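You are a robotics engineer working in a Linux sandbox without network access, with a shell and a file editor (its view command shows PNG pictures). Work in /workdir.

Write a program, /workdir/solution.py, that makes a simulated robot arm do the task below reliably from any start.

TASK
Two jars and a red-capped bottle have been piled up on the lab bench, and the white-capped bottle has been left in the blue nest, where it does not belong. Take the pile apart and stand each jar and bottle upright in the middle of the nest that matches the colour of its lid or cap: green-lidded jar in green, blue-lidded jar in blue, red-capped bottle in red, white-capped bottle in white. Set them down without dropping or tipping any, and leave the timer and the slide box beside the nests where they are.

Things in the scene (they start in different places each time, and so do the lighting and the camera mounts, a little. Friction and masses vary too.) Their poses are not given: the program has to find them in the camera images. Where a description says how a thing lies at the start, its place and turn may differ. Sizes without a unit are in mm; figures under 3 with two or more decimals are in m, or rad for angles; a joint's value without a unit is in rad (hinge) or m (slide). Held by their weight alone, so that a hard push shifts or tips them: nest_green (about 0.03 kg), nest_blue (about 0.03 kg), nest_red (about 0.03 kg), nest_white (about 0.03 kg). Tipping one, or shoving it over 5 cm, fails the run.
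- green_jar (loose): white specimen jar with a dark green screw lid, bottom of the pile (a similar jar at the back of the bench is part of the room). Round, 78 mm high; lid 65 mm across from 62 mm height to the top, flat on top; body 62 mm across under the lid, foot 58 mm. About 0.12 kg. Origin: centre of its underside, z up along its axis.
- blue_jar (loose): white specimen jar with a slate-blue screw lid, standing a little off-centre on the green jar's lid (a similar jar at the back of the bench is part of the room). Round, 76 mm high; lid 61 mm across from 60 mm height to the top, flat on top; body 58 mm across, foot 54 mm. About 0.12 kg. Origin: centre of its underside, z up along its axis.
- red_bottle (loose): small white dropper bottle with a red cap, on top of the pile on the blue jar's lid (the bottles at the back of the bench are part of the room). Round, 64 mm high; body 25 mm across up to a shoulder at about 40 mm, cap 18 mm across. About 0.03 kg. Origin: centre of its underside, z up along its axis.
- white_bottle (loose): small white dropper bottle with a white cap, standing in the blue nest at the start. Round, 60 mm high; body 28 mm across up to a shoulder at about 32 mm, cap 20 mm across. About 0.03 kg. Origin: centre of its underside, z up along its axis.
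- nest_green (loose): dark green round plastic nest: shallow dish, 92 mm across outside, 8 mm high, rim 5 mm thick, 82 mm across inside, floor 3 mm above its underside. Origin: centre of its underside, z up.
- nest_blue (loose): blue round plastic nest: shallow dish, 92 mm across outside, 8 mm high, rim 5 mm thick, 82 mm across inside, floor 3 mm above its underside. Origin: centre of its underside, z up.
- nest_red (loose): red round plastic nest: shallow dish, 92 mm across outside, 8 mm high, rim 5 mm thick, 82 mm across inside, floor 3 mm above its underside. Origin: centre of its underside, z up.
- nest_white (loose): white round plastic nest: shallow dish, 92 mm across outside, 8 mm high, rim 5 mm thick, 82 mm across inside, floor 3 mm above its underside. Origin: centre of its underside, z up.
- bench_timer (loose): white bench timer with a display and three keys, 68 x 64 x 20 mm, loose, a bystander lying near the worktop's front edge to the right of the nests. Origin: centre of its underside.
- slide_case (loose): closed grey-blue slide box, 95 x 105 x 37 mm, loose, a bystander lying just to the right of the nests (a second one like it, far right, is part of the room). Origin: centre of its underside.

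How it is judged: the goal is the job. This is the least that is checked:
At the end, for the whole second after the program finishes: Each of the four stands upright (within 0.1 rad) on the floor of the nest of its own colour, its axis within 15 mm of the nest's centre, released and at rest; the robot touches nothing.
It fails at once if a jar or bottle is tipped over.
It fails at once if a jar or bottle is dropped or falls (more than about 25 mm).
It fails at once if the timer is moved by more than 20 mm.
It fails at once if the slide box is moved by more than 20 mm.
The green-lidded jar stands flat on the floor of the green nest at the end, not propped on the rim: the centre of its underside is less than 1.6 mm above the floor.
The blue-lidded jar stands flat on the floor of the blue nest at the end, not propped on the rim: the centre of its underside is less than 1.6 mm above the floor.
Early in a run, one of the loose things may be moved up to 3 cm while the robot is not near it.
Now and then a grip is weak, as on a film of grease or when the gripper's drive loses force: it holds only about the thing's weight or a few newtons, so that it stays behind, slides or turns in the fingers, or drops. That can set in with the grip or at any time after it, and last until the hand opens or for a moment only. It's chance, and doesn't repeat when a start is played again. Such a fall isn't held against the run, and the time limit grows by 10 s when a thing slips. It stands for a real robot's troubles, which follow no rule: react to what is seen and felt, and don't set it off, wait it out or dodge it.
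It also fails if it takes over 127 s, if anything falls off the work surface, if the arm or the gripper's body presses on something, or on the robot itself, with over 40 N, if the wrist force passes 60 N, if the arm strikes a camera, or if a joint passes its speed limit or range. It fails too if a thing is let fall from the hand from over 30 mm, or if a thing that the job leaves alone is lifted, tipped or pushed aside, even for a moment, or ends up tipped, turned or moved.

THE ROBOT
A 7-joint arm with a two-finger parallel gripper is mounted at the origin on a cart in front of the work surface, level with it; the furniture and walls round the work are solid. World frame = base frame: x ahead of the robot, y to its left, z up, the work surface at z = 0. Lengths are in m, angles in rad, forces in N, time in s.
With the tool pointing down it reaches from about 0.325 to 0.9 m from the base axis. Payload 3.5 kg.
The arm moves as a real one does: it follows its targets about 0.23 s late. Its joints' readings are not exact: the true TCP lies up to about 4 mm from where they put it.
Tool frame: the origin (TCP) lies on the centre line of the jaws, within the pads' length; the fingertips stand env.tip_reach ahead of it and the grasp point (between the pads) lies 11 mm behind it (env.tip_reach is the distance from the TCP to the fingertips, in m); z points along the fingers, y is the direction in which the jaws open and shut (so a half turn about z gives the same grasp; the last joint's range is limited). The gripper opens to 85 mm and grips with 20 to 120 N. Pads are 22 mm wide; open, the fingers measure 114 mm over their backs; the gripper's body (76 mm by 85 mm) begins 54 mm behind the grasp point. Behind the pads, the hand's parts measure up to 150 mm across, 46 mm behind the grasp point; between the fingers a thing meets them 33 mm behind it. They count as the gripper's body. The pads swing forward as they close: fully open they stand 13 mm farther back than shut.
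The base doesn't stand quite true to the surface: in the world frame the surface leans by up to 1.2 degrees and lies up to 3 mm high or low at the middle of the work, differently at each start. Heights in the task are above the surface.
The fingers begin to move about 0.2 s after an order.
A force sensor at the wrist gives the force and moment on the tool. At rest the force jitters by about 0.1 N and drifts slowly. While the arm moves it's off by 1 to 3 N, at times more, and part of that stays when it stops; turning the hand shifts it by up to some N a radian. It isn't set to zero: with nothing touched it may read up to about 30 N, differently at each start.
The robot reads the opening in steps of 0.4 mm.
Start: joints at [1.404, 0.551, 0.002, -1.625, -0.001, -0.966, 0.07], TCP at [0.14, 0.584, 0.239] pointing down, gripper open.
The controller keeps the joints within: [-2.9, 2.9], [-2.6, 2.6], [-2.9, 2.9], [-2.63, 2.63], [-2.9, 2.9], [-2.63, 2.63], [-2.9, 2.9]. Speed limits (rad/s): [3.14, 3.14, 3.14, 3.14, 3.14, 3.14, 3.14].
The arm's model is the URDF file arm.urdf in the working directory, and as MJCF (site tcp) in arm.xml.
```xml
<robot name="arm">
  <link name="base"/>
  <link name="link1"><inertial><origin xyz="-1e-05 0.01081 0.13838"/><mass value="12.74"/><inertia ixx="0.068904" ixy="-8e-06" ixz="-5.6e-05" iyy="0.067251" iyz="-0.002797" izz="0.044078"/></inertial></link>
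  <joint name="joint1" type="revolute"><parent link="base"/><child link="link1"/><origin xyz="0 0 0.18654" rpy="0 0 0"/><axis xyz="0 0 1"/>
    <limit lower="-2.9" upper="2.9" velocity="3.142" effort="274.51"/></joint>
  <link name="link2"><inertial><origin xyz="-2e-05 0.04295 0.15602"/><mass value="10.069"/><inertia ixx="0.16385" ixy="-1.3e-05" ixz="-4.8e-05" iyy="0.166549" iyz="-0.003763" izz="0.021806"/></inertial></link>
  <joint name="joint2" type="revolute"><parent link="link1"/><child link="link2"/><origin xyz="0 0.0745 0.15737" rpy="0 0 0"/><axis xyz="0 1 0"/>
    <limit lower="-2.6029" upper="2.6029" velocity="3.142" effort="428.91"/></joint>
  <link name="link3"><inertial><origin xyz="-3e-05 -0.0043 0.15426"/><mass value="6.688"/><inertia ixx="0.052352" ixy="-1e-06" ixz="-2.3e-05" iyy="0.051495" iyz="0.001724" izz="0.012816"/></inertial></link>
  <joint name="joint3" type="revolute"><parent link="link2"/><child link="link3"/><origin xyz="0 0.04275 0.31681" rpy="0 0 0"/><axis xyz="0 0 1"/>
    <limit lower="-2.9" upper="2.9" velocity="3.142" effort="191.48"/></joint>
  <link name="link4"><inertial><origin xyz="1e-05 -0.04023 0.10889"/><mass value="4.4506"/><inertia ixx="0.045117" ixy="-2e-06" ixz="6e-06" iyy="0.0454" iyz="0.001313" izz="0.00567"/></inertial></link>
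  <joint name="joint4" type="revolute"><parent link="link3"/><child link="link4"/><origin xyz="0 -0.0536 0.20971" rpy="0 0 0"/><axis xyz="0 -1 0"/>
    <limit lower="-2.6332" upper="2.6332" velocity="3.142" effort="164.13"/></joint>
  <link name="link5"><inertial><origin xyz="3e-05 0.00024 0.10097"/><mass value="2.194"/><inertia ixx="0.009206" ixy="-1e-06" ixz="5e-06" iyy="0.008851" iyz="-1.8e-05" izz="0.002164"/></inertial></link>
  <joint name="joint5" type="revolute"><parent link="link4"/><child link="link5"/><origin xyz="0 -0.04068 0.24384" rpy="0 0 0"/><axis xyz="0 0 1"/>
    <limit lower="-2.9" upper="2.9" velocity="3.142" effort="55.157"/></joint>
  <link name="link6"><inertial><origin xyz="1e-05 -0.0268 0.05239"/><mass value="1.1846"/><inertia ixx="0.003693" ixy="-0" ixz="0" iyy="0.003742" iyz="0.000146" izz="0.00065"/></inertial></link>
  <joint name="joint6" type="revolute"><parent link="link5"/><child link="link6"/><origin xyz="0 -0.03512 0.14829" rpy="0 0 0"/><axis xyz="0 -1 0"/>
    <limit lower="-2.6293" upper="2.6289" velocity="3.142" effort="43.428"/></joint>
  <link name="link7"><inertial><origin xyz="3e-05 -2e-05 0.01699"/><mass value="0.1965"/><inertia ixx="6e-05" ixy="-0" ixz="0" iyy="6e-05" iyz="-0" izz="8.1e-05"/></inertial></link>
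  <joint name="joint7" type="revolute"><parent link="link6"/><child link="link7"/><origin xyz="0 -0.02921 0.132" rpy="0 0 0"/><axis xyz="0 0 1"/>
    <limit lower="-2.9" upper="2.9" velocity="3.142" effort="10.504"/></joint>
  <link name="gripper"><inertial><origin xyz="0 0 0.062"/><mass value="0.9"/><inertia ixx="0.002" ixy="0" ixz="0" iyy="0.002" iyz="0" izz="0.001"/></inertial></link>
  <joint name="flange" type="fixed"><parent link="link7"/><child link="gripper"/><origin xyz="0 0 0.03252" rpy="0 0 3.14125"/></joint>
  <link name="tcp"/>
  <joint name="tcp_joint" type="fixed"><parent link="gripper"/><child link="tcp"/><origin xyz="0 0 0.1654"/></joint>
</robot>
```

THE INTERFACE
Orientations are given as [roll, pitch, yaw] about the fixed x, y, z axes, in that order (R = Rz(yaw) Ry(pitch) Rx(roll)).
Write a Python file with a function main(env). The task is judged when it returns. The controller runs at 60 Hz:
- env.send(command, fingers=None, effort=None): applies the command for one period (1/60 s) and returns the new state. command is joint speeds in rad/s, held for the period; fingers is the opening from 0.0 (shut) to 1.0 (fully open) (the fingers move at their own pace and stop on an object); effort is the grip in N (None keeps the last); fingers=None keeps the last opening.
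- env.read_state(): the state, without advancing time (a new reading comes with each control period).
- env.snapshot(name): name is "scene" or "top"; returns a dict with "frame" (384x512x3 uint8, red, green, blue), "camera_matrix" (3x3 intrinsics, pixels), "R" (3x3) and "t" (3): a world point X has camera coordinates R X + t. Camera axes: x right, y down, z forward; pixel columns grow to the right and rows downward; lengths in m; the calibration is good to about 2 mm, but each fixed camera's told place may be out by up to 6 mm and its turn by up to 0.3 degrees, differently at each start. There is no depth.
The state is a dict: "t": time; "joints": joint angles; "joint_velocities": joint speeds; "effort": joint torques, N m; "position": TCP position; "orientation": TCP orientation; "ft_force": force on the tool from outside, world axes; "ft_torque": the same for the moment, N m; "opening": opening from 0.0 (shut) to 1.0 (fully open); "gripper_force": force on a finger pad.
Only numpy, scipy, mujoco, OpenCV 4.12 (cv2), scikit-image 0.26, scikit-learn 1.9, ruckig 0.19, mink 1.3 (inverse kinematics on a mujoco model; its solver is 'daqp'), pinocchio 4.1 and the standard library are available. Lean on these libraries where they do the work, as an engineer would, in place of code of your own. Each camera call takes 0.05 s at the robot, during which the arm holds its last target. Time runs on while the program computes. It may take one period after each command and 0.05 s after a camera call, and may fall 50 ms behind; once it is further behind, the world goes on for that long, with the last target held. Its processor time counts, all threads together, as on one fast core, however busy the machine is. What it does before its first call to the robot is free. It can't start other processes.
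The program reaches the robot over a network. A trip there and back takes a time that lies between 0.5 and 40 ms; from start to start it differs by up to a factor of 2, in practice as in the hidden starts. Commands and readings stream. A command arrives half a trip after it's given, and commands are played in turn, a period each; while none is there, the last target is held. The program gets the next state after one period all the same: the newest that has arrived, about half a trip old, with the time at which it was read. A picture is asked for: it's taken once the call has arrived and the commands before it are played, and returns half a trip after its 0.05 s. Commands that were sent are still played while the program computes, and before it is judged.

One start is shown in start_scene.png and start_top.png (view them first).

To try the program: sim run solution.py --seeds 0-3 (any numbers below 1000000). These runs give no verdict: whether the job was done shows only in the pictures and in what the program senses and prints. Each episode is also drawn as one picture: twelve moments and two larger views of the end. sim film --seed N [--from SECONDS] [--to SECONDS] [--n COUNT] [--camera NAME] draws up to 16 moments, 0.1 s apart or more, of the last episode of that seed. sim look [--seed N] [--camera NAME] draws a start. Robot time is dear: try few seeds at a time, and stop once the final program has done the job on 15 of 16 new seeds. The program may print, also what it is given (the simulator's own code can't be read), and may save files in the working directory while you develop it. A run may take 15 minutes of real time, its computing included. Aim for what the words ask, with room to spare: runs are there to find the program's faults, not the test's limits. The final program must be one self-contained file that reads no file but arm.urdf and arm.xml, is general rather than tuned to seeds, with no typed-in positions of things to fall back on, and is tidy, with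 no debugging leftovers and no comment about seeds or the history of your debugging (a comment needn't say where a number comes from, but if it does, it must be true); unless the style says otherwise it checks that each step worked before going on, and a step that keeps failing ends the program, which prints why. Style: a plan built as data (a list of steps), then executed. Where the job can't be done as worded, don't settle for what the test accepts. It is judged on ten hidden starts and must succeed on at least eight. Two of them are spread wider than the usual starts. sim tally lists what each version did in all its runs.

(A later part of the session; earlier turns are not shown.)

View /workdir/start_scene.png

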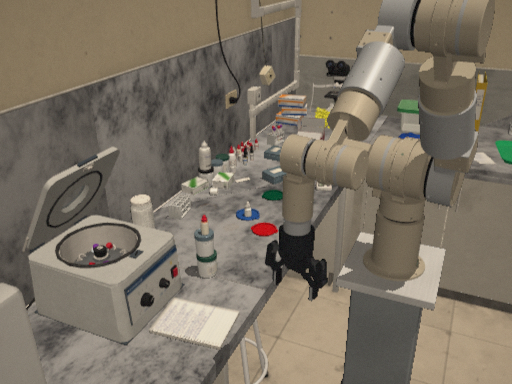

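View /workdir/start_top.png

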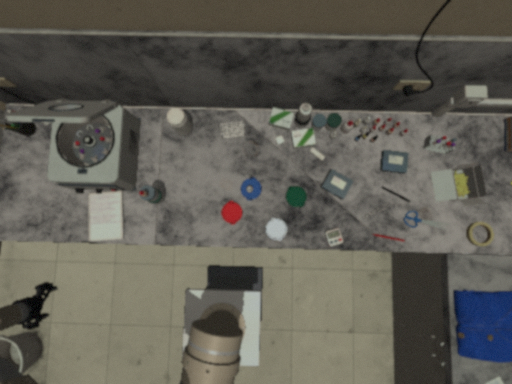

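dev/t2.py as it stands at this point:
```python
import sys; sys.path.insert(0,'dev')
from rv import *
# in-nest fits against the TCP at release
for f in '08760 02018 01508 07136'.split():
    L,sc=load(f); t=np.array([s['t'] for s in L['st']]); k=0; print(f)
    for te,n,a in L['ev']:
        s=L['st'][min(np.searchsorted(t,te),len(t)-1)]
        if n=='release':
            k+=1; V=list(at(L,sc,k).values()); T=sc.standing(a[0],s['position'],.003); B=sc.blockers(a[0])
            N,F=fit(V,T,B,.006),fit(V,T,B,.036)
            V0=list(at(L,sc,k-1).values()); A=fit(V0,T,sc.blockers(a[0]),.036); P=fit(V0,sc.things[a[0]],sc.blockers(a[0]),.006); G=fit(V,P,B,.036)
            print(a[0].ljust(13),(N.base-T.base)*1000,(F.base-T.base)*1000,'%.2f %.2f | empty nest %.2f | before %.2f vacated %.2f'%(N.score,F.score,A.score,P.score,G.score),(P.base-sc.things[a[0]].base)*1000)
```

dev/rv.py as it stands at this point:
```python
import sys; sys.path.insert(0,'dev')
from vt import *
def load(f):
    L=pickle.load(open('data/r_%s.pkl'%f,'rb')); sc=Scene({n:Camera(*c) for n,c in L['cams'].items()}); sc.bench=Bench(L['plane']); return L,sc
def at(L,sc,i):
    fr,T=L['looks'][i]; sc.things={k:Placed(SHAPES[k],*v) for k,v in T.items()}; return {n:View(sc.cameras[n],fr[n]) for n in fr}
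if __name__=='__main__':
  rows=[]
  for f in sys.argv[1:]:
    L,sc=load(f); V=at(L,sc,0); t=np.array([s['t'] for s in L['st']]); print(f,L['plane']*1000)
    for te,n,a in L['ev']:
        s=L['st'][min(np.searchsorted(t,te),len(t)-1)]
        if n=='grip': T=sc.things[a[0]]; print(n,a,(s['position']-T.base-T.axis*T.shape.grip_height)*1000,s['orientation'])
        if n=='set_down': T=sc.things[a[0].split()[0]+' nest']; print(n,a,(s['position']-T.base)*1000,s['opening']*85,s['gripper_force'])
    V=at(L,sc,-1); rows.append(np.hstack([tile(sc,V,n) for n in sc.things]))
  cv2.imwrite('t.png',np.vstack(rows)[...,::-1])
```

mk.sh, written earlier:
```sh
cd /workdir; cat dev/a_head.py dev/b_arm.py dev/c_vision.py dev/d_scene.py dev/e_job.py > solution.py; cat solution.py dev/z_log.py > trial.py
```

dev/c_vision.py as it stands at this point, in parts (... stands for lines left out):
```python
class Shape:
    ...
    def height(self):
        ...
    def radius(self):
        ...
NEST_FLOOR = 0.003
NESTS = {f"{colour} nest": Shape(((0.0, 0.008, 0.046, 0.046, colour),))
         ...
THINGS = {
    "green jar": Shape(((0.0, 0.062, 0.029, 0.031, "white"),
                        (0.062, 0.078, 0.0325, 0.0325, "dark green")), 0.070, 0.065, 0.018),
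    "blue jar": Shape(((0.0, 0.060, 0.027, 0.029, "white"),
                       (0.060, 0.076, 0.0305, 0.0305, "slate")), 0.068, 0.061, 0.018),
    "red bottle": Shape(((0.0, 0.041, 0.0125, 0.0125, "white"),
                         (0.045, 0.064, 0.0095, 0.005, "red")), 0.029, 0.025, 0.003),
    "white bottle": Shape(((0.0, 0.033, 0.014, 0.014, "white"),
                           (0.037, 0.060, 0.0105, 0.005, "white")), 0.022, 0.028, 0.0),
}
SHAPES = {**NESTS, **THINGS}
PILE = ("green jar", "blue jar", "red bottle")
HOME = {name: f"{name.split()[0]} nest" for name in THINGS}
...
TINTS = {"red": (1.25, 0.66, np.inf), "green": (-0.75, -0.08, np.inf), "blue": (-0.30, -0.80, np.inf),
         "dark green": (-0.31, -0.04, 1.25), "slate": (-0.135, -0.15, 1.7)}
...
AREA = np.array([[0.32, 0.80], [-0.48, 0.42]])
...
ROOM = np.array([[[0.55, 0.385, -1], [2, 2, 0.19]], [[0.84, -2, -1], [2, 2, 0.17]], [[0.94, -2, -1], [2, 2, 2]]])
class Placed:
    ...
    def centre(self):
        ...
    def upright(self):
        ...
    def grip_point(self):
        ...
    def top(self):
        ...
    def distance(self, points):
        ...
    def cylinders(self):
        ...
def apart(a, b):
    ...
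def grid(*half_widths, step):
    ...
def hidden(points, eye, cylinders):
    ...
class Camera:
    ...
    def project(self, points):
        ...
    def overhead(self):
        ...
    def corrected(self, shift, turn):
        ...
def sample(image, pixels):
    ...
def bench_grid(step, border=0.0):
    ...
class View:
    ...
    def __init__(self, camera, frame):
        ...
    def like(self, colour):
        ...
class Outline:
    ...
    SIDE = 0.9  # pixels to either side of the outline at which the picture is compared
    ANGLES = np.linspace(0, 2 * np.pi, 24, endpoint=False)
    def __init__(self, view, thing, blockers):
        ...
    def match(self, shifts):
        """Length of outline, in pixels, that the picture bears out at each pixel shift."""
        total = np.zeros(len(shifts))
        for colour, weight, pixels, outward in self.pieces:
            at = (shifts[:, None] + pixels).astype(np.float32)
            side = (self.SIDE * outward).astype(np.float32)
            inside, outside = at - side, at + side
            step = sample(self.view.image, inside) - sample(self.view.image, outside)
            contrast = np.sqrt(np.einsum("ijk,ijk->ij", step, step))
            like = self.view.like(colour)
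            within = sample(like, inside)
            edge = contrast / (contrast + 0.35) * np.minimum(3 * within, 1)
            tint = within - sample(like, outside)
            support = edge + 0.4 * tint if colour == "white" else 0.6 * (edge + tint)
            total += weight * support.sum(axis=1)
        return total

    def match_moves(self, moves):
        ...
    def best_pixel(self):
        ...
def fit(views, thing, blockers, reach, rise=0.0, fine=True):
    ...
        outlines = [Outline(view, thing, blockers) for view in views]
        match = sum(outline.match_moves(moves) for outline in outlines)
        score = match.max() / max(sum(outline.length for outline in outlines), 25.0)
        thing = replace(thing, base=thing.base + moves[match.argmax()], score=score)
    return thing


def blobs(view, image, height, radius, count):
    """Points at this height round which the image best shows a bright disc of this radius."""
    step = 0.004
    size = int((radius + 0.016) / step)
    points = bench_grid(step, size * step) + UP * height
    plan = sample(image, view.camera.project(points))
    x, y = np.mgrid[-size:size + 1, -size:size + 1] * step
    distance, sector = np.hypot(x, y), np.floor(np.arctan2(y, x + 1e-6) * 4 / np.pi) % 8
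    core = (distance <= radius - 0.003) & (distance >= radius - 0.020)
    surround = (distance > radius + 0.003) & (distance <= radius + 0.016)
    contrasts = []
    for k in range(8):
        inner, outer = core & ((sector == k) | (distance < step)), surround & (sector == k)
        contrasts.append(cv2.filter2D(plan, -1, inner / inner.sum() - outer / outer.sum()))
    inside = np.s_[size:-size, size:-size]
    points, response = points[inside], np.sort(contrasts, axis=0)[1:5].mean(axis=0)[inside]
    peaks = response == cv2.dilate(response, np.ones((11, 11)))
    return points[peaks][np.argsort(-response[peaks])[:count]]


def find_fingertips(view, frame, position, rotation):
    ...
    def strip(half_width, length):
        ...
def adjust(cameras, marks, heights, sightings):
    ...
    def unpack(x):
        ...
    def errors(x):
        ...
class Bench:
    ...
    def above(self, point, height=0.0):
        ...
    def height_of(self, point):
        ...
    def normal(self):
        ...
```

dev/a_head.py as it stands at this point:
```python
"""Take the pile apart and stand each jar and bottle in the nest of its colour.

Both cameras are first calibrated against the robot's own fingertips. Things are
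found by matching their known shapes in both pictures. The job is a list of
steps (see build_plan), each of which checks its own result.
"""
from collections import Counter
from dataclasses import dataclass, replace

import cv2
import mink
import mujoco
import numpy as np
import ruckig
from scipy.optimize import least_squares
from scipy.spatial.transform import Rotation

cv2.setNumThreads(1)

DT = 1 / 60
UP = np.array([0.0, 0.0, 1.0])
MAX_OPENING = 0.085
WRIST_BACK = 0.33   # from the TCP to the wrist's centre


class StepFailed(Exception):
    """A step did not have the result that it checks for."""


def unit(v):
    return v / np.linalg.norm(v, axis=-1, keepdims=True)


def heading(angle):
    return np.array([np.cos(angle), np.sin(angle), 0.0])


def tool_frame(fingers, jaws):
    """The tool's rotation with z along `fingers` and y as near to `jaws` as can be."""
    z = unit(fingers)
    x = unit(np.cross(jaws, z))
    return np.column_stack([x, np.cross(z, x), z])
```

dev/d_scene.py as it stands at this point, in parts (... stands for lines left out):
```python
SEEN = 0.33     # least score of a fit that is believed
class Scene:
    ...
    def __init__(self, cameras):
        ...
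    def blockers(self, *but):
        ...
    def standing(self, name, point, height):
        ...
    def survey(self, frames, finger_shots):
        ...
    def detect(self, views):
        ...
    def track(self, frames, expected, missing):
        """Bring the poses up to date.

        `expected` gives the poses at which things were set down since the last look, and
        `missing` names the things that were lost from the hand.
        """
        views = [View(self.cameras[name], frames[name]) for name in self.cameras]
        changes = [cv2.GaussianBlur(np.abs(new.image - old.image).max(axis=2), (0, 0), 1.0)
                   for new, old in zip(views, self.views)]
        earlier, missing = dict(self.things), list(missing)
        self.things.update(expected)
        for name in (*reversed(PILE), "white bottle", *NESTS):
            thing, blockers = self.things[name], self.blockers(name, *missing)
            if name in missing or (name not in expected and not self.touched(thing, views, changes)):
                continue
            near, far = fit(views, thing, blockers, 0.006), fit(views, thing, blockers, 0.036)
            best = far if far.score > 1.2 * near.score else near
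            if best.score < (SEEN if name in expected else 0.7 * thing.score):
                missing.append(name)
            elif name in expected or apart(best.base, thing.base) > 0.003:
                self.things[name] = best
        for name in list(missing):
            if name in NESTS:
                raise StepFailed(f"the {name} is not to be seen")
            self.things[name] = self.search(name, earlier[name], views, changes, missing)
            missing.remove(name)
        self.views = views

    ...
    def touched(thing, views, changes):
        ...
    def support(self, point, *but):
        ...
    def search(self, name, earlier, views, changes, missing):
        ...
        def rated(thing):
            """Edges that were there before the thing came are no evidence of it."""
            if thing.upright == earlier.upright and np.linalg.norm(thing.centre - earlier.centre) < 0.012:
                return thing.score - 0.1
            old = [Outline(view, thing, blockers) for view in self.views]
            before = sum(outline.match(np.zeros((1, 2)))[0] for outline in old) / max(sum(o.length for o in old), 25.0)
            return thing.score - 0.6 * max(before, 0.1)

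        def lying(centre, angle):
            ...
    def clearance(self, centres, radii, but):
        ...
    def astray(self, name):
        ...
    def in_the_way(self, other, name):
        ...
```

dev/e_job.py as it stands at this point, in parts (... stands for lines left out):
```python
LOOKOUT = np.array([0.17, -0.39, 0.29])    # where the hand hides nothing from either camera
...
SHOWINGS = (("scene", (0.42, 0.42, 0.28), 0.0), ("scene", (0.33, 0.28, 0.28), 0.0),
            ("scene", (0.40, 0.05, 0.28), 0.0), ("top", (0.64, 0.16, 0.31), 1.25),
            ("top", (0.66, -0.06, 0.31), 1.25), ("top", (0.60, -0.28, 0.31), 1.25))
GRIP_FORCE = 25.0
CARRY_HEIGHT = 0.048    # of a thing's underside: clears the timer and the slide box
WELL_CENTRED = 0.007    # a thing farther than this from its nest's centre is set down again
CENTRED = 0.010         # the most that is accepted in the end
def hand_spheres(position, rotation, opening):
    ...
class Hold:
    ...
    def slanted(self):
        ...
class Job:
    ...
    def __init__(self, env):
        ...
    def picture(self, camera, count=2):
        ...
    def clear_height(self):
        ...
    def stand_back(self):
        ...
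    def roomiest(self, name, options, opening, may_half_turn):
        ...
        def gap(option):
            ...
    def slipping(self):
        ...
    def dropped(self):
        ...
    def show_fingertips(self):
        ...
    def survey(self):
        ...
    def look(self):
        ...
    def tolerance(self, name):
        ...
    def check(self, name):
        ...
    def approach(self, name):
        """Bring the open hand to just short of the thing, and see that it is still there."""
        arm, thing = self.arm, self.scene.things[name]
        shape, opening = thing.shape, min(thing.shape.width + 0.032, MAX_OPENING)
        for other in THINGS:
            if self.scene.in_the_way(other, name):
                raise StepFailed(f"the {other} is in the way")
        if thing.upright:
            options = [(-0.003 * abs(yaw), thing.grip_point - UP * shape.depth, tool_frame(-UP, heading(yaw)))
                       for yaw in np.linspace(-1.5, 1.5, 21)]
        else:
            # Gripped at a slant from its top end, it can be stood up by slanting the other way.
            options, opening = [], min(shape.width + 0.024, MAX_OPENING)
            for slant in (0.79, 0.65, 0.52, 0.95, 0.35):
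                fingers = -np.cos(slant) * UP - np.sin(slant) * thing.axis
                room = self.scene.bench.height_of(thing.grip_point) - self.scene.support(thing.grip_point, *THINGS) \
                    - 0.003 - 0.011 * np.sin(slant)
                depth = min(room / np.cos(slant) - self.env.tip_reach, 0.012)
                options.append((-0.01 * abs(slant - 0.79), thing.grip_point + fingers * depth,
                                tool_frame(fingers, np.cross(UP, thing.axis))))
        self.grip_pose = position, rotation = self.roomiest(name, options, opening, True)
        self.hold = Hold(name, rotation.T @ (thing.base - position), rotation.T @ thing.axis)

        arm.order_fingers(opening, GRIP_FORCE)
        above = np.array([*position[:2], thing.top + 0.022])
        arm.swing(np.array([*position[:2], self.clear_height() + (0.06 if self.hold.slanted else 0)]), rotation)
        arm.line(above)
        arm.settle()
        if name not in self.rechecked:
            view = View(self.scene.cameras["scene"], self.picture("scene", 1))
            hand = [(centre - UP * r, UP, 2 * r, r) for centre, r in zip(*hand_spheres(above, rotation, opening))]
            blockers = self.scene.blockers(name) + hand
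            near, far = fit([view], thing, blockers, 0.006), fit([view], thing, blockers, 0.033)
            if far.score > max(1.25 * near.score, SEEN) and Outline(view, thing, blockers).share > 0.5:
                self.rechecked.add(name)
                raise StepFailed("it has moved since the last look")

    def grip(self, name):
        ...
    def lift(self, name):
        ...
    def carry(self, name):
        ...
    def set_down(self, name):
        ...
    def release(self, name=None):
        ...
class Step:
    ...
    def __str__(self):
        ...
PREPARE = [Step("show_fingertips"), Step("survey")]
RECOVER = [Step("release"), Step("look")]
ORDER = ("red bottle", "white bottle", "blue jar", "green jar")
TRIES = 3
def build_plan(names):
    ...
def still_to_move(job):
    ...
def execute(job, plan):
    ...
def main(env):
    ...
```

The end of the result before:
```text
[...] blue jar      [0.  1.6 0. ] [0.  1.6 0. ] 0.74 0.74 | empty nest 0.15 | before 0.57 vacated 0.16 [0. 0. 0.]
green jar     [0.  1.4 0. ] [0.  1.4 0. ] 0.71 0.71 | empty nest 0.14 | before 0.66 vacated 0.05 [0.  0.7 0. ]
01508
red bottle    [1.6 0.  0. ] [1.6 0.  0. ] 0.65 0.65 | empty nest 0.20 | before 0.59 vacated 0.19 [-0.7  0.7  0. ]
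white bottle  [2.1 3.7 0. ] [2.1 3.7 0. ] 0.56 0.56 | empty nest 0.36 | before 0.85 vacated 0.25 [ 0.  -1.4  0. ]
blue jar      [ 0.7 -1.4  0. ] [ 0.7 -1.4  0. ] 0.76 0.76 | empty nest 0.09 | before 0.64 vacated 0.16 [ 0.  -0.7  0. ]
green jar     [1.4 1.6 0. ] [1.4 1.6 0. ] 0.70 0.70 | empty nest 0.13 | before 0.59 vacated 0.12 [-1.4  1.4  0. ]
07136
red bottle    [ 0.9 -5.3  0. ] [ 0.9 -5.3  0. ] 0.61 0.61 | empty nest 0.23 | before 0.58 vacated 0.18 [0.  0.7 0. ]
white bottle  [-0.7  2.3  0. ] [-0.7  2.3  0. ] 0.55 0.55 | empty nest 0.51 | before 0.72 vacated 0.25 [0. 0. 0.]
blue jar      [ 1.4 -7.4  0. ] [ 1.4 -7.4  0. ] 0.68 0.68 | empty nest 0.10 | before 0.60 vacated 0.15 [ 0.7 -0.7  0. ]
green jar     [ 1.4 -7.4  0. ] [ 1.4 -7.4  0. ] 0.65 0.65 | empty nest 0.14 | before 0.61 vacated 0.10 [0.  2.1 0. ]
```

```bash
cd /workdir; python3 - <<'E'
def rep(a,b):
    global s
    assert a in s,a
    s=s.replace(a,b)
p='dev/c_vision.py'; s=open(p).read()
rep('''0, 1)}

    def like(''','''0, 1)}
        self.fresh = None

    def change_from(self, earlier):
        return cv2.GaussianBlur(np.abs(self.image - earlier.image).max(axis=2), (0, 0), 0.6)

    def against(self, earlier):
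        """This view, with what is new since an earlier one marked as further evidence of shape."""
        view = copy.copy(self)
        view.fresh = np.clip((self.change_from(earlier) - 0.025) / 0.08, 0, 1)
        return view

    def like(''')
rep('''            total += weight''','''            if self.view.fresh is not None:
                support = 0.6 * support + 0.6 * (sample(self.view.fresh, inside) - sample(self.view.fresh, at + 1.6 * side))
            total += weight''')
rep('''def blobs(''','''def score_of(views, thing, blockers):
    return fit(views, thing, blockers, 0.0, fine=False).score


def blobs(''')
open(p,'w').write(s)
p='dev/a_head.py'; s=open(p).read()
rep("from collections","import copy\nfrom collections"); open(p,'w').write(s)
p='dev/t2.py'; s=open(p).read()
rep("            N,F=","            V=[a.against(b) for a,b in zip(V,at(L,sc,k-1).values())]; at(L,sc,k)\n            N,F=")
open(p,'w').write(s)
E
python3 dev/t2.py | cut -c1-70
```

```text
08760
red bottle    [0.7 0.9 0. ] [0.7 0.9 0. ] 0.70 0.70 | empty nest 0.14 
white bottle  [-2.3  6.   0. ] [-2.3  6.   0. ] 0.77 0.77 | empty nest
blue jar      [0. 3. 0.] [0. 3. 0.] 0.79 0.79 | empty nest 0.11 | befo
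green jar     [2.3 2.1 0. ] [2.3 2.1 0. ] 0.66 0.66 | empty nest 0.20 
02018
red bottle    [-0.7  4.4  0. ] [-0.7  4.4  0. ] 0.64 0.64 | empty nest
white bottle  [-2.1  8.8  0. ] [-5.1 14.8  0. ] 0.65 0.67 | empty nest
blue jar      [0.  1.4 0. ] [0.  1.4 0. ] 0.77 0.77 | empty nest 0.15 
green jar     [0.  1.6 0. ] [0.  1.6 0. ] 0.78 0.78 | empty nest 0.14 
01508
red bottle    [0.7 3.9 0. ] [0.7 3.9 0. ] 0.70 0.70 | empty nest 0.20 
white bottle  [0.  3.7 0. ] [0.  3.7 0. ] 0.68 0.68 | empty nest 0.36 
blue jar      [0.7 0.7 0. ] [0.7 0.7 0. ] 0.79 0.79 | empty nest 0.09 
green jar     [1.6 2.3 0. ] [1.6 2.3 0. ] 0.74 0.74 | empty nest 0.13 
07136
red bottle    [ 2.3 -8.1  0. ] [ 2.3 -8.3  0. ] 0.72 0.72 | empty nest
white bottle  [-1.4  2.1  0. ] [-1.4  2.1  0. ] 0.78 0.78 | empty nest
blue jar      [ 0.7 -7.4  0. ] [ 0.7 -7.4  0. ] 0.77 0.77 | empty nest
green jar     [ 1.4 -7.4  0. ] [ 1.4 -7.4  0. ] 0.77 0.77 | empty nest
```

```bash
cd /workdir; cat > dev/t3.py <<'E'
import sys; sys.path.insert(0,'dev')
from rv import *
rows=[]
for f in '08760 02018 01508 07136'.split():
    L,sc=load(f); t=np.array([s['t'] for s in L['st']])
    te=[e[0] for e in L['ev'] if e[1]=='release'][1]; s=L['st'][np.searchsorted(t,te)]
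    V0=at(L,sc,1); a=tile(sc,V0,'white bottle',12,14); V=at(L,sc,2); sc.things['white bottle']=sc.standing('white bottle',s['position'],.003)
    b=tile(sc,V,'white bottle',12,14)
    for c in V: V[c].image=.9+2*(V[c].image-V0[c].image)
    rows.append(np.vstack([a,b,tile(sc,V,'white bottle',12,14)]))
cv2.imwrite('t.png',np.hstack(rows)[...,::-1])
E
python3 dev/t3.py
```

View /workdir/t.png

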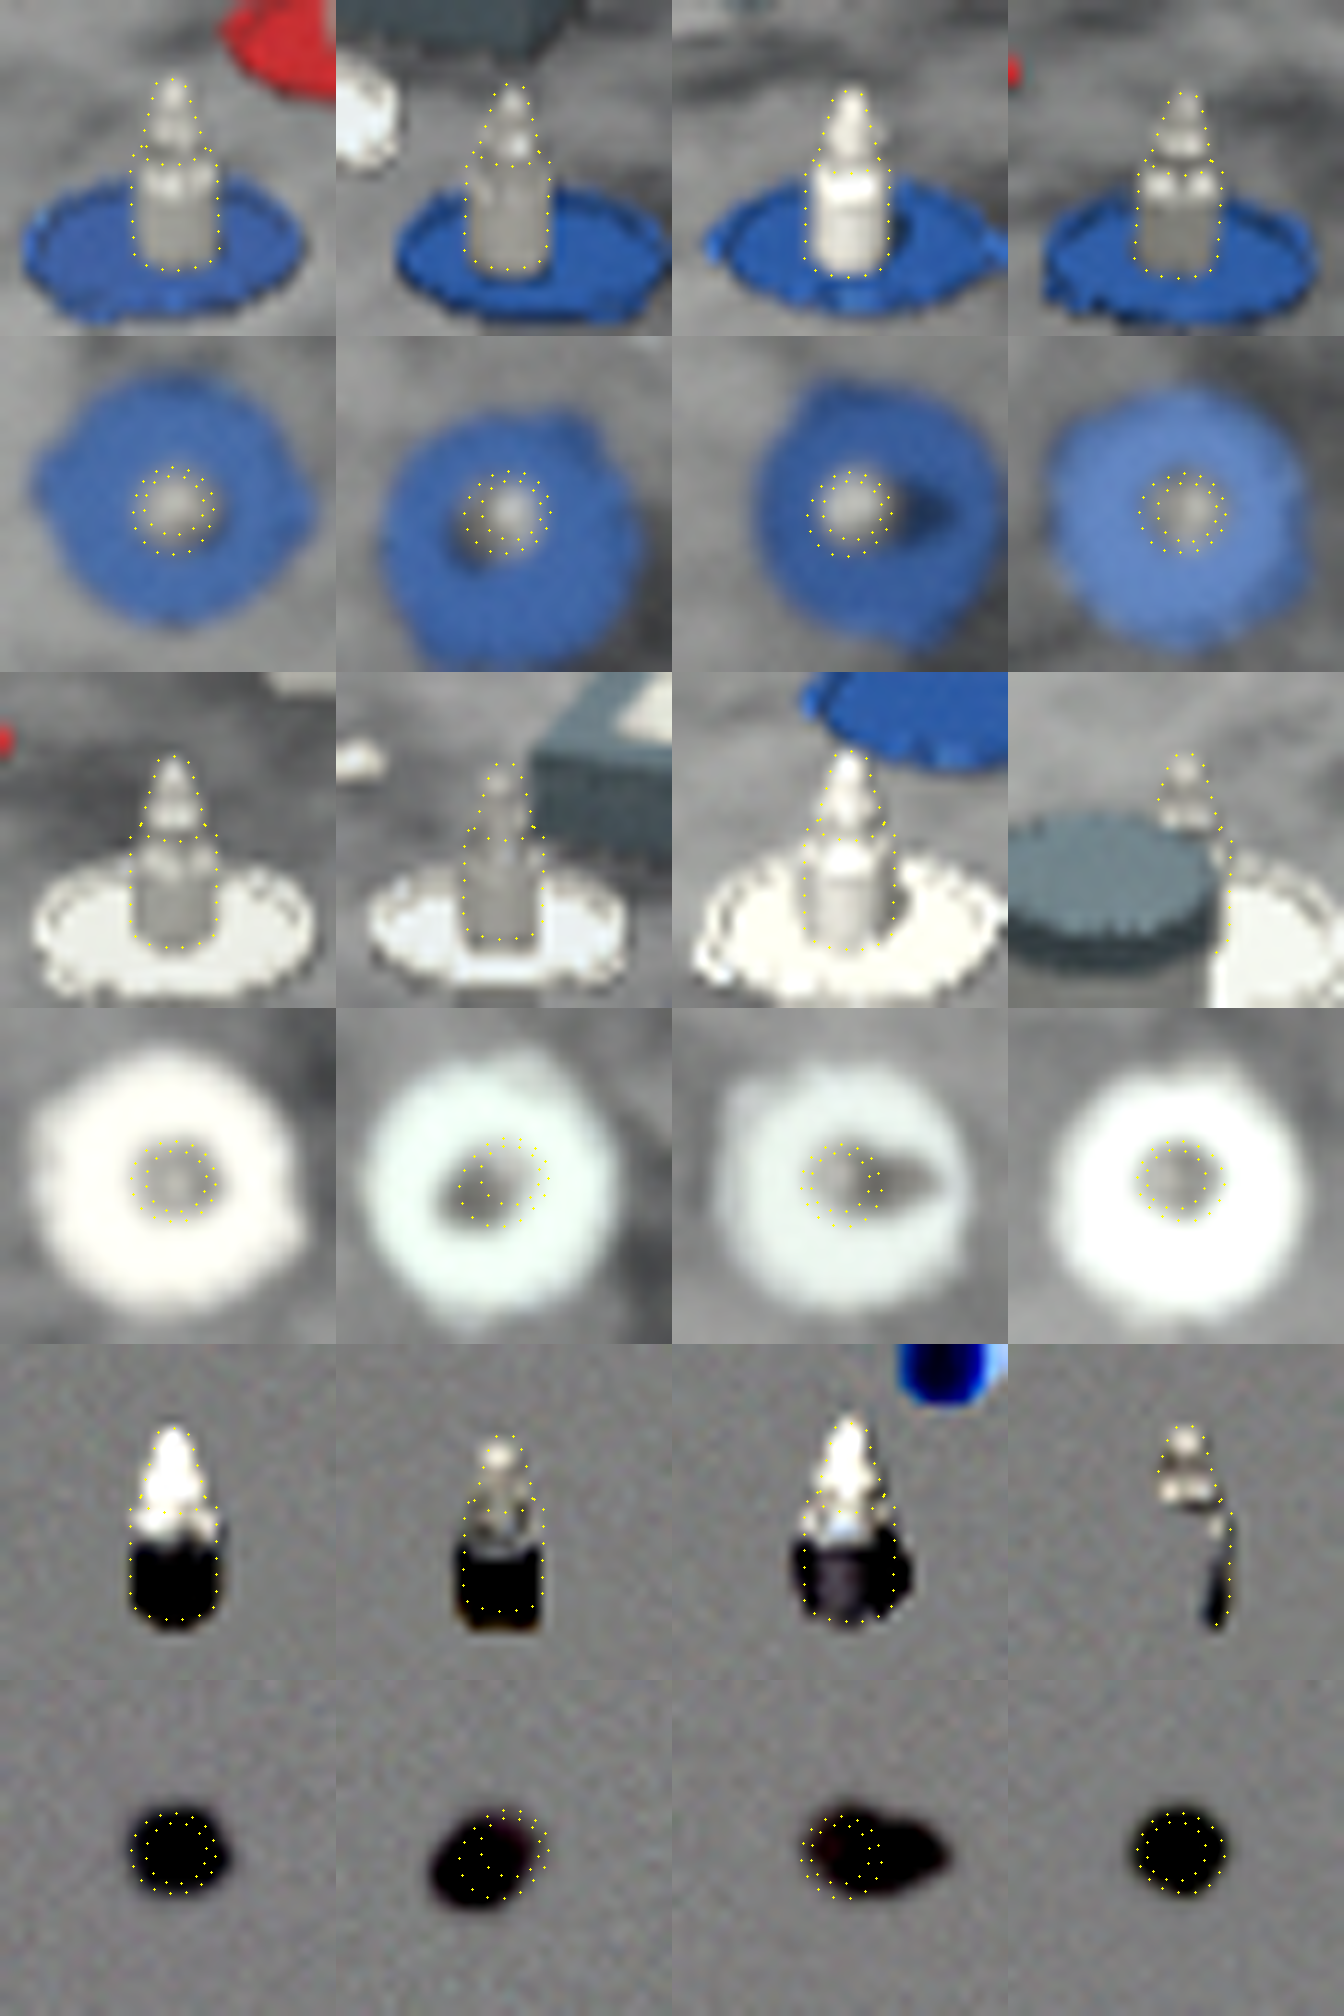

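```bash
cd /workdir; python3 - <<'E'
def rep(a,b):
    global s
    assert a in s,a
    s=s.replace(a,b)
p='dev/c_vision.py'; s=open(p).read()
rep(s[s.index("        self.fresh = None"):s.index("    def like(")],'''
    def change_from(self, earlier):
        return cv2.GaussianBlur(np.abs(self.image - earlier.image).max(axis=2), (0, 0), 1.0)

''')
rep(s[s.index("            if self.view.fresh"):s.index("            total += weight")],"")
open(p,'w').write(s)
p='dev/a_head.py'; s=open(p).read(); rep("import copy\n",""); open(p,'w').write(s)
p='dev/d_scene.py'; s=open(p).read()
rep(s[s.index("        changes = [cv2"):s.index("        for name in list(missing)")],'''        changes = [new.change_from(old) for new, old in zip(views, self.views)]
        earlier, missing = dict(self.things), list(missing)
        self.things.update(expected)
        for name in (*reversed(PILE), "white bottle", *NESTS):
            thing, blockers = self.things[name], self.blockers(name, *missing)
            if name in missing:
                continue
            if name in expected:
                found = refit(views, thing, blockers)
                if found.score < SEEN:
                    missing.append(name)
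                elif name == "white bottle" and apart(found.base, thing.base) < 0.013:
                    # On white it runs together with its shadow, so the hand knows its place better.
                    found = replace(found, base=0.7 * thing.base + 0.3 * found.base)
                self.things[name] = found
            elif self.touched(thing, views, changes):
                before, found = fit(self.views, thing, blockers, 0.006), refit(views, thing, blockers)
                if found.score < 0.65 * before.score:
                    missing.append(name)
                elif apart(found.base, before.base) > 0.004:
                    self.things[name] = found
''')
rep('''            old = [Outline(view, thing, blockers) for view in self.views]
            before = sum(outline.match(np.zeros((1, 2)))[0] for outline in old) / max(sum(o.length for o in old), 25.0)
            return thing.score - 0.6 * max(before, 0.1)''','''            return thing.score - 0.6 * max(score_of(self.views, thing, blockers), 0.1)''')
open(p,'w').write(s)
p='dev/c_vision.py'; s=open(p).read()
rep('''def score_of(''','''def refit(views, thing, blockers):
    """Fit a thing where it is thought to be, unless it fits clearly better a little way off."""
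    near, far = fit(views, thing, blockers, 0.006), fit(views, thing, blockers, 0.036)
    return far if far.score > 1.25 * near.score else near


def score_of(''')
open(p,'w').write(s)
p='dev/e_job.py'; s=open(p).read()
rep('''            near, far = fit([view], thing, blockers, 0.006), fit([view], thing, blockers, 0.033)
            if far.score > max(1.25 * near.score, SEEN) and Outline(view, thing, blockers).share > 0.5:''','''            found = refit([view], thing, blockers)
            if apart(found.base, thing.base) > 0.009 and found.score > SEEN and Outline(view, thing, blockers).share > 0.5:''')
open(p,'w').write(s)
E
sh mk.sh; sim run trial.py --seeds 3-8 | grep -v drawn
```

```text
seed 3: ran (73.9 s, 1.57 s of it while the program computed)
  peaks (forces smoothed over 0.04 s; joint_speed as a share of its limit): {'wrist_N': 15.8, 'joint_speed': 0.68}
  printed:
    13.8 survey: rb 0.59 bj 0.60 gj 0.55 gn 0.68 bn 0.65 rn 0.76 wn 0.63 wb 0.72
    29.1 look: rb 0.62[0.7, -5.3, 0.0]
    42.5 look: wb 0.54[0.2, 0.3, 0.0]
    57.3 look: bj 0.71[0.0, -2.3, 0.0]
    71.8 look: gj 0.64[0.0, -5.3, 0.0]
    All four stand in their nests: red bottle 5.3 mm off centre, white bottle 0.3 mm off centre, blue jar 2.3 mm off centre, green jar 5.3 mm off centre
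    data/r_08244.pkl dz [1.3, 0.8, 0.6, 4.4]
seed 4: ran (69.22 s, 1.44 s of it while the program computed)
  peaks (forces smoothed over 0.04 s; joint_speed as a share of its limit): {'wrist_N': 16.94, 'joint_speed': 0.67}
  printed:
    14.1 survey: rb 0.49 bj 0.55 gj 0.54 gn 0.62 bn 0.65 rn 0.75 wn 0.52 wb 0.73
    27.5 look: rb 0.55[1.6, -2.3, 0.0]
    41.5 look: wb 0.56[-0.5, -0.4, 0.0]
    54.8 look: bj 0.63[0.7, -1.4, 0.0]
    67.5 look: gj 0.60[1.6, -0.7, 0.0]
    All four stand in their nests: red bottle 2.8 mm off centre, white bottle 0.6 mm off centre, blue jar 1.6 mm off centre, green jar 1.7 mm off centre
    data/r_20722.pkl dz [1.8, -0.4, 2.1, 1.6]
seed 5: ran (70.67 s, 1.36 s of it while the program computed)
  peaks (forces smoothed over 0.04 s; joint_speed as a share of its limit): {'wrist_N': 14.34, 'joint_speed': 0.65}
  printed:
    12.8 survey: rb 0.55 bj 0.59 gj 0.67 gn 0.68 bn 0.71 rn 0.76 wn 0.62 wb 0.74
    26.7 look: rb 0.60[0.0, 0.7, 0.0]
    41.4 look: wb 0.55[-0.2, 1.8, 0.0]
    54.4 look: bj 0.72[2.3, 0.7, 0.0]
    68.8 look: gj 0.63[-1.4, 2.3, 0.0]
    All four stand in their nests: red bottle 0.7 mm off centre, white bottle 1.8 mm off centre, blue jar 2.4 mm off centre, green jar 2.7 mm off centre
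    data/r_03817.pkl dz [0.1, -1.2, 0.4, -1.5]
seed 6: ran (69.33 s, 1.51 s of it while the program computed)
  peaks (forces smoothed over 0.04 s; joint_speed as a share of its limit): {'wrist_N': 10.08, 'joint_speed': 0.66}
  printed:
    14.0 survey: rb 0.49 bj 0.54 gj 0.57 gn 0.53 bn 0.57 rn 0.70 wn 0.53 wb 0.66
    27.9 look: rb 0.58[0.0, -1.6, 0.0]
    40.9 look: wb 0.53[-0.2, 0.9, 0.0]
    54.0 look: bj 0.60[0.0, -0.7, 0.0]
    67.6 look: gj 0.50[0.0, -3.7, 0.0]
    All four stand in their nests: red bottle 1.6 mm off centre, white bottle 0.9 mm off centre, blue jar 0.7 mm off centre, green jar 3.7 mm off centre
    data/r_08892.pkl dz [2.4, 1.2, 1.3, 2.9]
seed 7: ran (70.36 s, 0.86 s of it while the program computed)
  peaks (forces smoothed over 0.04 s; joint_speed as a share of its limit): {'wrist_N': 12.87, 'joint_speed': 0.68}
  printed:
    12.4 survey: rb 0.51 bj 0.55 gj 0.53 gn 0.60 bn 0.66 rn 0.76 wn 0.60 wb 0.58
    26.2 look: rb 0.60[0.0, 0.7, 0.0]
    39.5 look: wb 0.58[-0.7, 1.1, 0.0]
    53.3 look: bj 0.64[0.7, -0.7, 0.0]
    68.6 look: gj 0.54[1.4, -4.4, 0.0]
    All four stand in their nests: red bottle 0.7 mm off centre, white bottle 1.3 mm off centre, blue jar 1.0 mm off centre, green jar 4.6 mm off centre
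    data/r_04885.pkl dz [1.4, 0.1, 0.7, 0.7]
seed 8: ran (78.38 s, 0.75 s of it while the program computed)
  peaks (forces smoothed over 0.04 s; joint_speed as a share of its limit): {'wrist_N': 16.96, 'joint_speed': 0.68}
  printed:
    12.2 survey: rb 0.52 bj 0.55 gj 0.52 gn 0.61 bn 0.66 rn 0.74 wn 0.56 wb 0.69
    17.1 s: grip (red bottle) failed: the grip is weak
    20.4 look: rb 0.52[2.3, 2.1, -0.0]
    35.4 look: rb 0.56[0.0, -3.0, 0.0]
    48.0 look: wb 0.54[0.4, -0.2, 0.0]
    61.7 look: bj 0.67[1.6, -2.3, 0.0]
    76.8 look: gj 0.61[-0.7, 0.7, 0.0]
    All four stand in their nests: red bottle 3.0 mm off centre, white bottle 0.5 mm off centre, blue jar 2.8 mm off centre, green jar 1.0 mm off centre
    data/r_00438.pkl dz [2.7, 6.8, 1.9, 2.7]
6 run
```

```bash
cd /workdir; cat > dev/tr.py <<'E'
import sys; sys.path.insert(0,'dev')
from rv import *
L,sc=load(sys.argv[1]); a,b,st=float(sys.argv[2]),float(sys.argv[3]),int(sys.argv[4]); ev=[e for e in L['ev']]
for s in L['st'][::st]:
    if a<=s['t']<=b: print('%.2f'%s['t'],[e[1] for e in ev if e[0]<=s['t']][-1],(s['position']*1000).round(1),'%.1f %.1f'%(s['opening']*85,s['gripper_force']),s['ft_force'])
E
python3 dev/tr.py 00438 15.5 18 6; echo; python3 dev/tr.py 00438 38 46 8
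python3 - <<'E'
import sys; sys.path.insert(0,'dev')
from rv import *
R=[]
for f in '08244 20722 03817 08892 04885 00438'.split():
    L,sc=load(f); a=L['pics'][1][2].astype(float); b=L['looks'][0][0]['top']
    R.append(np.clip(128+2*(b-a),0,255)[100:270,110:400])
cv2.imwrite('t.png',cv2.resize(np.vstack([np.hstack(R[:3]),np.hstack(R[3:])]),None,fx=2,fy=2)[...,::-1])
E
```

View /workdir/t.png

```text
15.55 grip [475.5 168.1 190.1] 56.9 0.0 [0.08 0.92 5.1 ]
15.65 grip [475.3 168.  184. ] 56.9 0.0 [0.32 0.66 4.61]
15.75 grip [475.3 168.  180.6] 56.9 0.0 [0.2  0.22 4.66]
15.85 grip [475.6 168.  179.4] 56.9 0.0 [0.21 0.03 5.06]
15.95 grip [475.7 168.1 178.9] 56.9 0.0 [0.23 0.46 5.11]
16.05 grip [475.7 168.  178.5] 56.9 0.0 [0.09 0.48 4.93]
16.15 grip [475.6 168.  178.3] 52.2 0.0 [0.08 0.36 4.79]
16.25 grip [475.6 168.  178.1] 46.2 0.0 [0.04 0.28 5.  ]
16.35 grip [475.5 168.  178.1] 39.8 0.0 [0.07 0.29 4.92]
16.45 grip [475.5 168.  178. ] 33.8 0.0 [0.01 0.31 4.96]
16.55 grip [475.5 168.  178. ] 27.9 0.0 [-0.07  0.37  4.88]
16.65 grip [475.7 168.  178.1] 22.7 24.5 [0.89 0.64 4.82]
16.75 grip [475.7 168.  178.1] 22.7 24.8 [-0.09  0.22  8.05]
16.85 grip [475.6 168.  178. ] 22.7 20.6 [-0.1   0.42  6.77]
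16.95 grip [475.5 168.  177.9] 23.5 1.9 [0.08 0.2  5.07]
17.05 grip [475.5 168.  177.9] 23.5 1.9 [0.14 0.2  5.11]
17.15 release [475.5 168.  177.9] 23.5 1.7 [0.03 0.3  4.97]
17.25 release [475.5 168.  177.9] 23.5 1.7 [0.05 0.22 4.8 ]
17.35 release [475.6 168.  177.9] 27.1 0.0 [-0.1   0.34  5.16]
17.45 release [475.6 168.  177.9] 35.4 0.0 [0.07 0.3  5.06]
17.55 release [475.5 168.  177.8] 43.8 0.0 [-0.14  0.35  5.03]
17.65 release [475.6 168.  177.9] 49.0 0.0 [-0.1   0.32  5.13]
17.75 release [475.5 168.  177.8] 49.0 0.0 [-0.1   0.26  4.69]
17.85 release [475.  167.8 178. ] 49.0 0.0 [0.07 0.56 4.55]
17.95 release [474.3 167.4 180.9] 49.0 0.0 [-0.09 -0.04  4.28]

38.13 grip [ 566.  -132.9   82.7] 60.1 0.0 [0.36 0.96 5.04]
38.27 grip [ 565.8 -132.9   82.2] 60.1 0.0 [0.18 1.12 4.98]
38.40 grip [ 565.9 -132.9   81.6] 60.1 0.0 [0.19 0.9  5.35]
38.53 grip [ 566.1 -132.9   77.9] 60.1 0.0 [0.59 1.14 4.84]
38.67 grip [ 565.7 -132.8   69.6] 60.1 0.0 [0.45 1.36 5.18]
38.80 grip [ 565.5 -132.7   59.6] 60.1 0.0 [0.18 0.79 5.31]
38.93 grip [ 565.5 -132.7   49.3] 60.1 0.0 [0.12 0.92 5.21]
39.07 grip [ 565.6 -132.7   38.9] 60.1 0.0 [0.43 1.38 5.2 ]
39.20 grip [ 565.3 -132.6   29.5] 60.1 0.0 [-0.    1.21  4.55]
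39.33 grip [ 565.3 -132.6   24.4] 60.1 0.0 [0.27 1.19 4.82]
39.47 grip [ 565.7 -132.7   23. ] 60.1 0.0 [0.35 1.02 4.69]
39.60 grip [ 565.9 -132.7   22.5] 60.1 0.0 [0.1  1.06 4.9 ]
39.73 grip [ 565.7 -132.8   22.2] 54.5 0.0 [-0.05  1.07  4.97]
39.87 grip [ 565.6 -132.8   22. ] 46.2 0.0 [0.07 1.1  4.88]
40.00 grip [ 565.6 -132.8   21.9] 37.8 0.0 [0.1  0.94 4.85]
40.13 grip [ 565.6 -132.8   21.8] 29.9 0.0 [0.08 0.92 4.87]
40.27 grip [ 565.7 -132.9   21.9] 26.3 25.0 [-0.04  0.95  9.02]
40.40 grip [ 565.7 -132.8   21.9] 26.3 24.8 [0.17 0.94 6.41]
40.53 grip [ 565.7 -132.8   21.9] 26.3 24.8 [0.15 0.91 7.29]
40.67 lift [ 565.7 -132.9   21.9] 26.3 24.9 [0.02 1.12 7.8 ]
40.80 lift [ 565.7 -132.9   21.9] 26.3 24.9 [0.09 1.13 8.11]
40.93 lift [ 565.  -132.6   22.3] 26.3 24.6 [0.3  0.88 3.65]
41.07 lift [ 564.4 -132.6   29.1] 26.3 24.6 [0.03 1.01 4.38]
41.20 lift [ 564.9 -132.7   41. ] 26.3 24.6 [-0.18  1.31  4.06]
41.33 lift [ 566.  -132.9   52.7] 26.3 24.6 [0.04 0.88 4.43]
41.47 lift [ 566.  -132.9   58.8] 26.3 24.6 [0.43 1.23 4.94]
41.60 carry [ 565.4 -132.8   60.4] 26.3 24.6 [0.15 0.89 4.44]
41.73 carry [ 564.9 -132.7   61.9] 26.3 24.6 [-0.05  1.31  4.28]
41.87 carry [ 565.5 -132.8   65.5] 27.1 8.8 [0.36 0.99 4.71]
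42.00 carry [ 565.3 -132.7   67.3] 25.9 27.1 [1.11 0.81 4.59]
42.13 carry [ 557.1 -128.6   67.1] 25.9 27.1 [1.05 0.89 4.5 ]
42.27 carry [ 537.9 -119.6   67.3] 25.9 27.1 [0.96 1.01 4.11]
42.40 carry [ 509.3 -105.5   67.7] 25.9 27.1 [0.62 1.78 5.52]
42.53 carry [477.1 -90.1  68.3] 25.9 27.1 [-0.62  0.57  4.54]
42.67 carry [450.1 -77.8  68.8] 25.9 27.1 [-0.25  1.87  4.19]
42.80 carry [434.  -71.3  69.2] 25.9 27.1 [-0.75  0.89  4.74]
42.93 carry [428.5 -68.5  68.7] 25.9 27.1 [0.11 1.11 4.13]
43.07 carry [426.  -67.5  67.9] 25.9 27.1 [0.35 1.12 4.3 ]
43.20 set_down [424.9 -67.1  67.7] 25.9 27.1 [0.32 0.9  4.89]
43.33 set_down [424.6 -66.9  67.7] 25.9 27.1 [0.39 0.87 4.51]
43.47 set_down [424.9 -66.7  67. ] 25.9 27.1 [0.43 0.92 4.89]
43.60 set_down [424.6 -66.5  63.7] 25.9 27.1 [0.31 1.35 4.45]
43.73 set_down [424.3 -66.4  59.7] 25.9 27.1 [0.26 1.05 4.46]
43.87 set_down [424.2 -66.4  55.8] 25.9 27.1 [0.23 0.92 4.85]
44.00 set_down [424.2 -66.4  51.8] 25.9 27.1 [0.05 1.13 4.78]
44.13 set_down [424.2 -66.4  47.9] 25.9 27.1 [0.32 1.4  4.83]
44.27 set_down [424.3 -66.4  43.9] 25.9 27.1 [0.14 1.14 4.68]
44.40 set_down [424.3 -66.4  39.9] 25.9 27.1 [0.67 1.39 4.22]
44.53 set_down [424.3 -66.5  35.9] 25.9 27.1 [0.3  1.15 4.33]
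44.67 set_down [424.2 -66.5  31.9] 25.9 27.1 [0.61 1.41 4.89]
44.80 release [424.  -66.6  29.3] 25.9 28.4 [-0.78  2.41 19.48]
44.93 release [424.  -66.6  29.3] 25.9 28.6 [-1.46  2.84 21.9 ]
45.07 release [424.1 -66.5  29. ] 29.5 0.0 [0.14 1.17 4.98]
45.20 release [424.2 -66.5  29.2] 40.2 0.0 [0.46 1.1  5.21]
45.33 release [424.3 -66.5  29.2] 51.4 0.0 [0.29 0.95 5.05]
45.47 release [424.3 -66.6  29.4] 52.2 0.0 [0.02 0.88 4.95]
45.60 release [424.  -66.5  30. ] 52.2 0.0 [0.3  1.23 4.74]
45.73 release [422.7 -66.6  36.1] 52.2 0.0 [0.22 0.97 4.08]
45.87 release [423.5 -66.7  50.9] 52.2 0.0 [0.27 0.47 4.91]
46.00 release [425.1 -66.9  67.2] 52.2 0.0 [0.47 0.8  5.49]
[ WARN:0@2.488] global loadsave.cpp:1063 imwrite_ Unsupported depth image for selected encoder is fallbacked to CV_8U.
```

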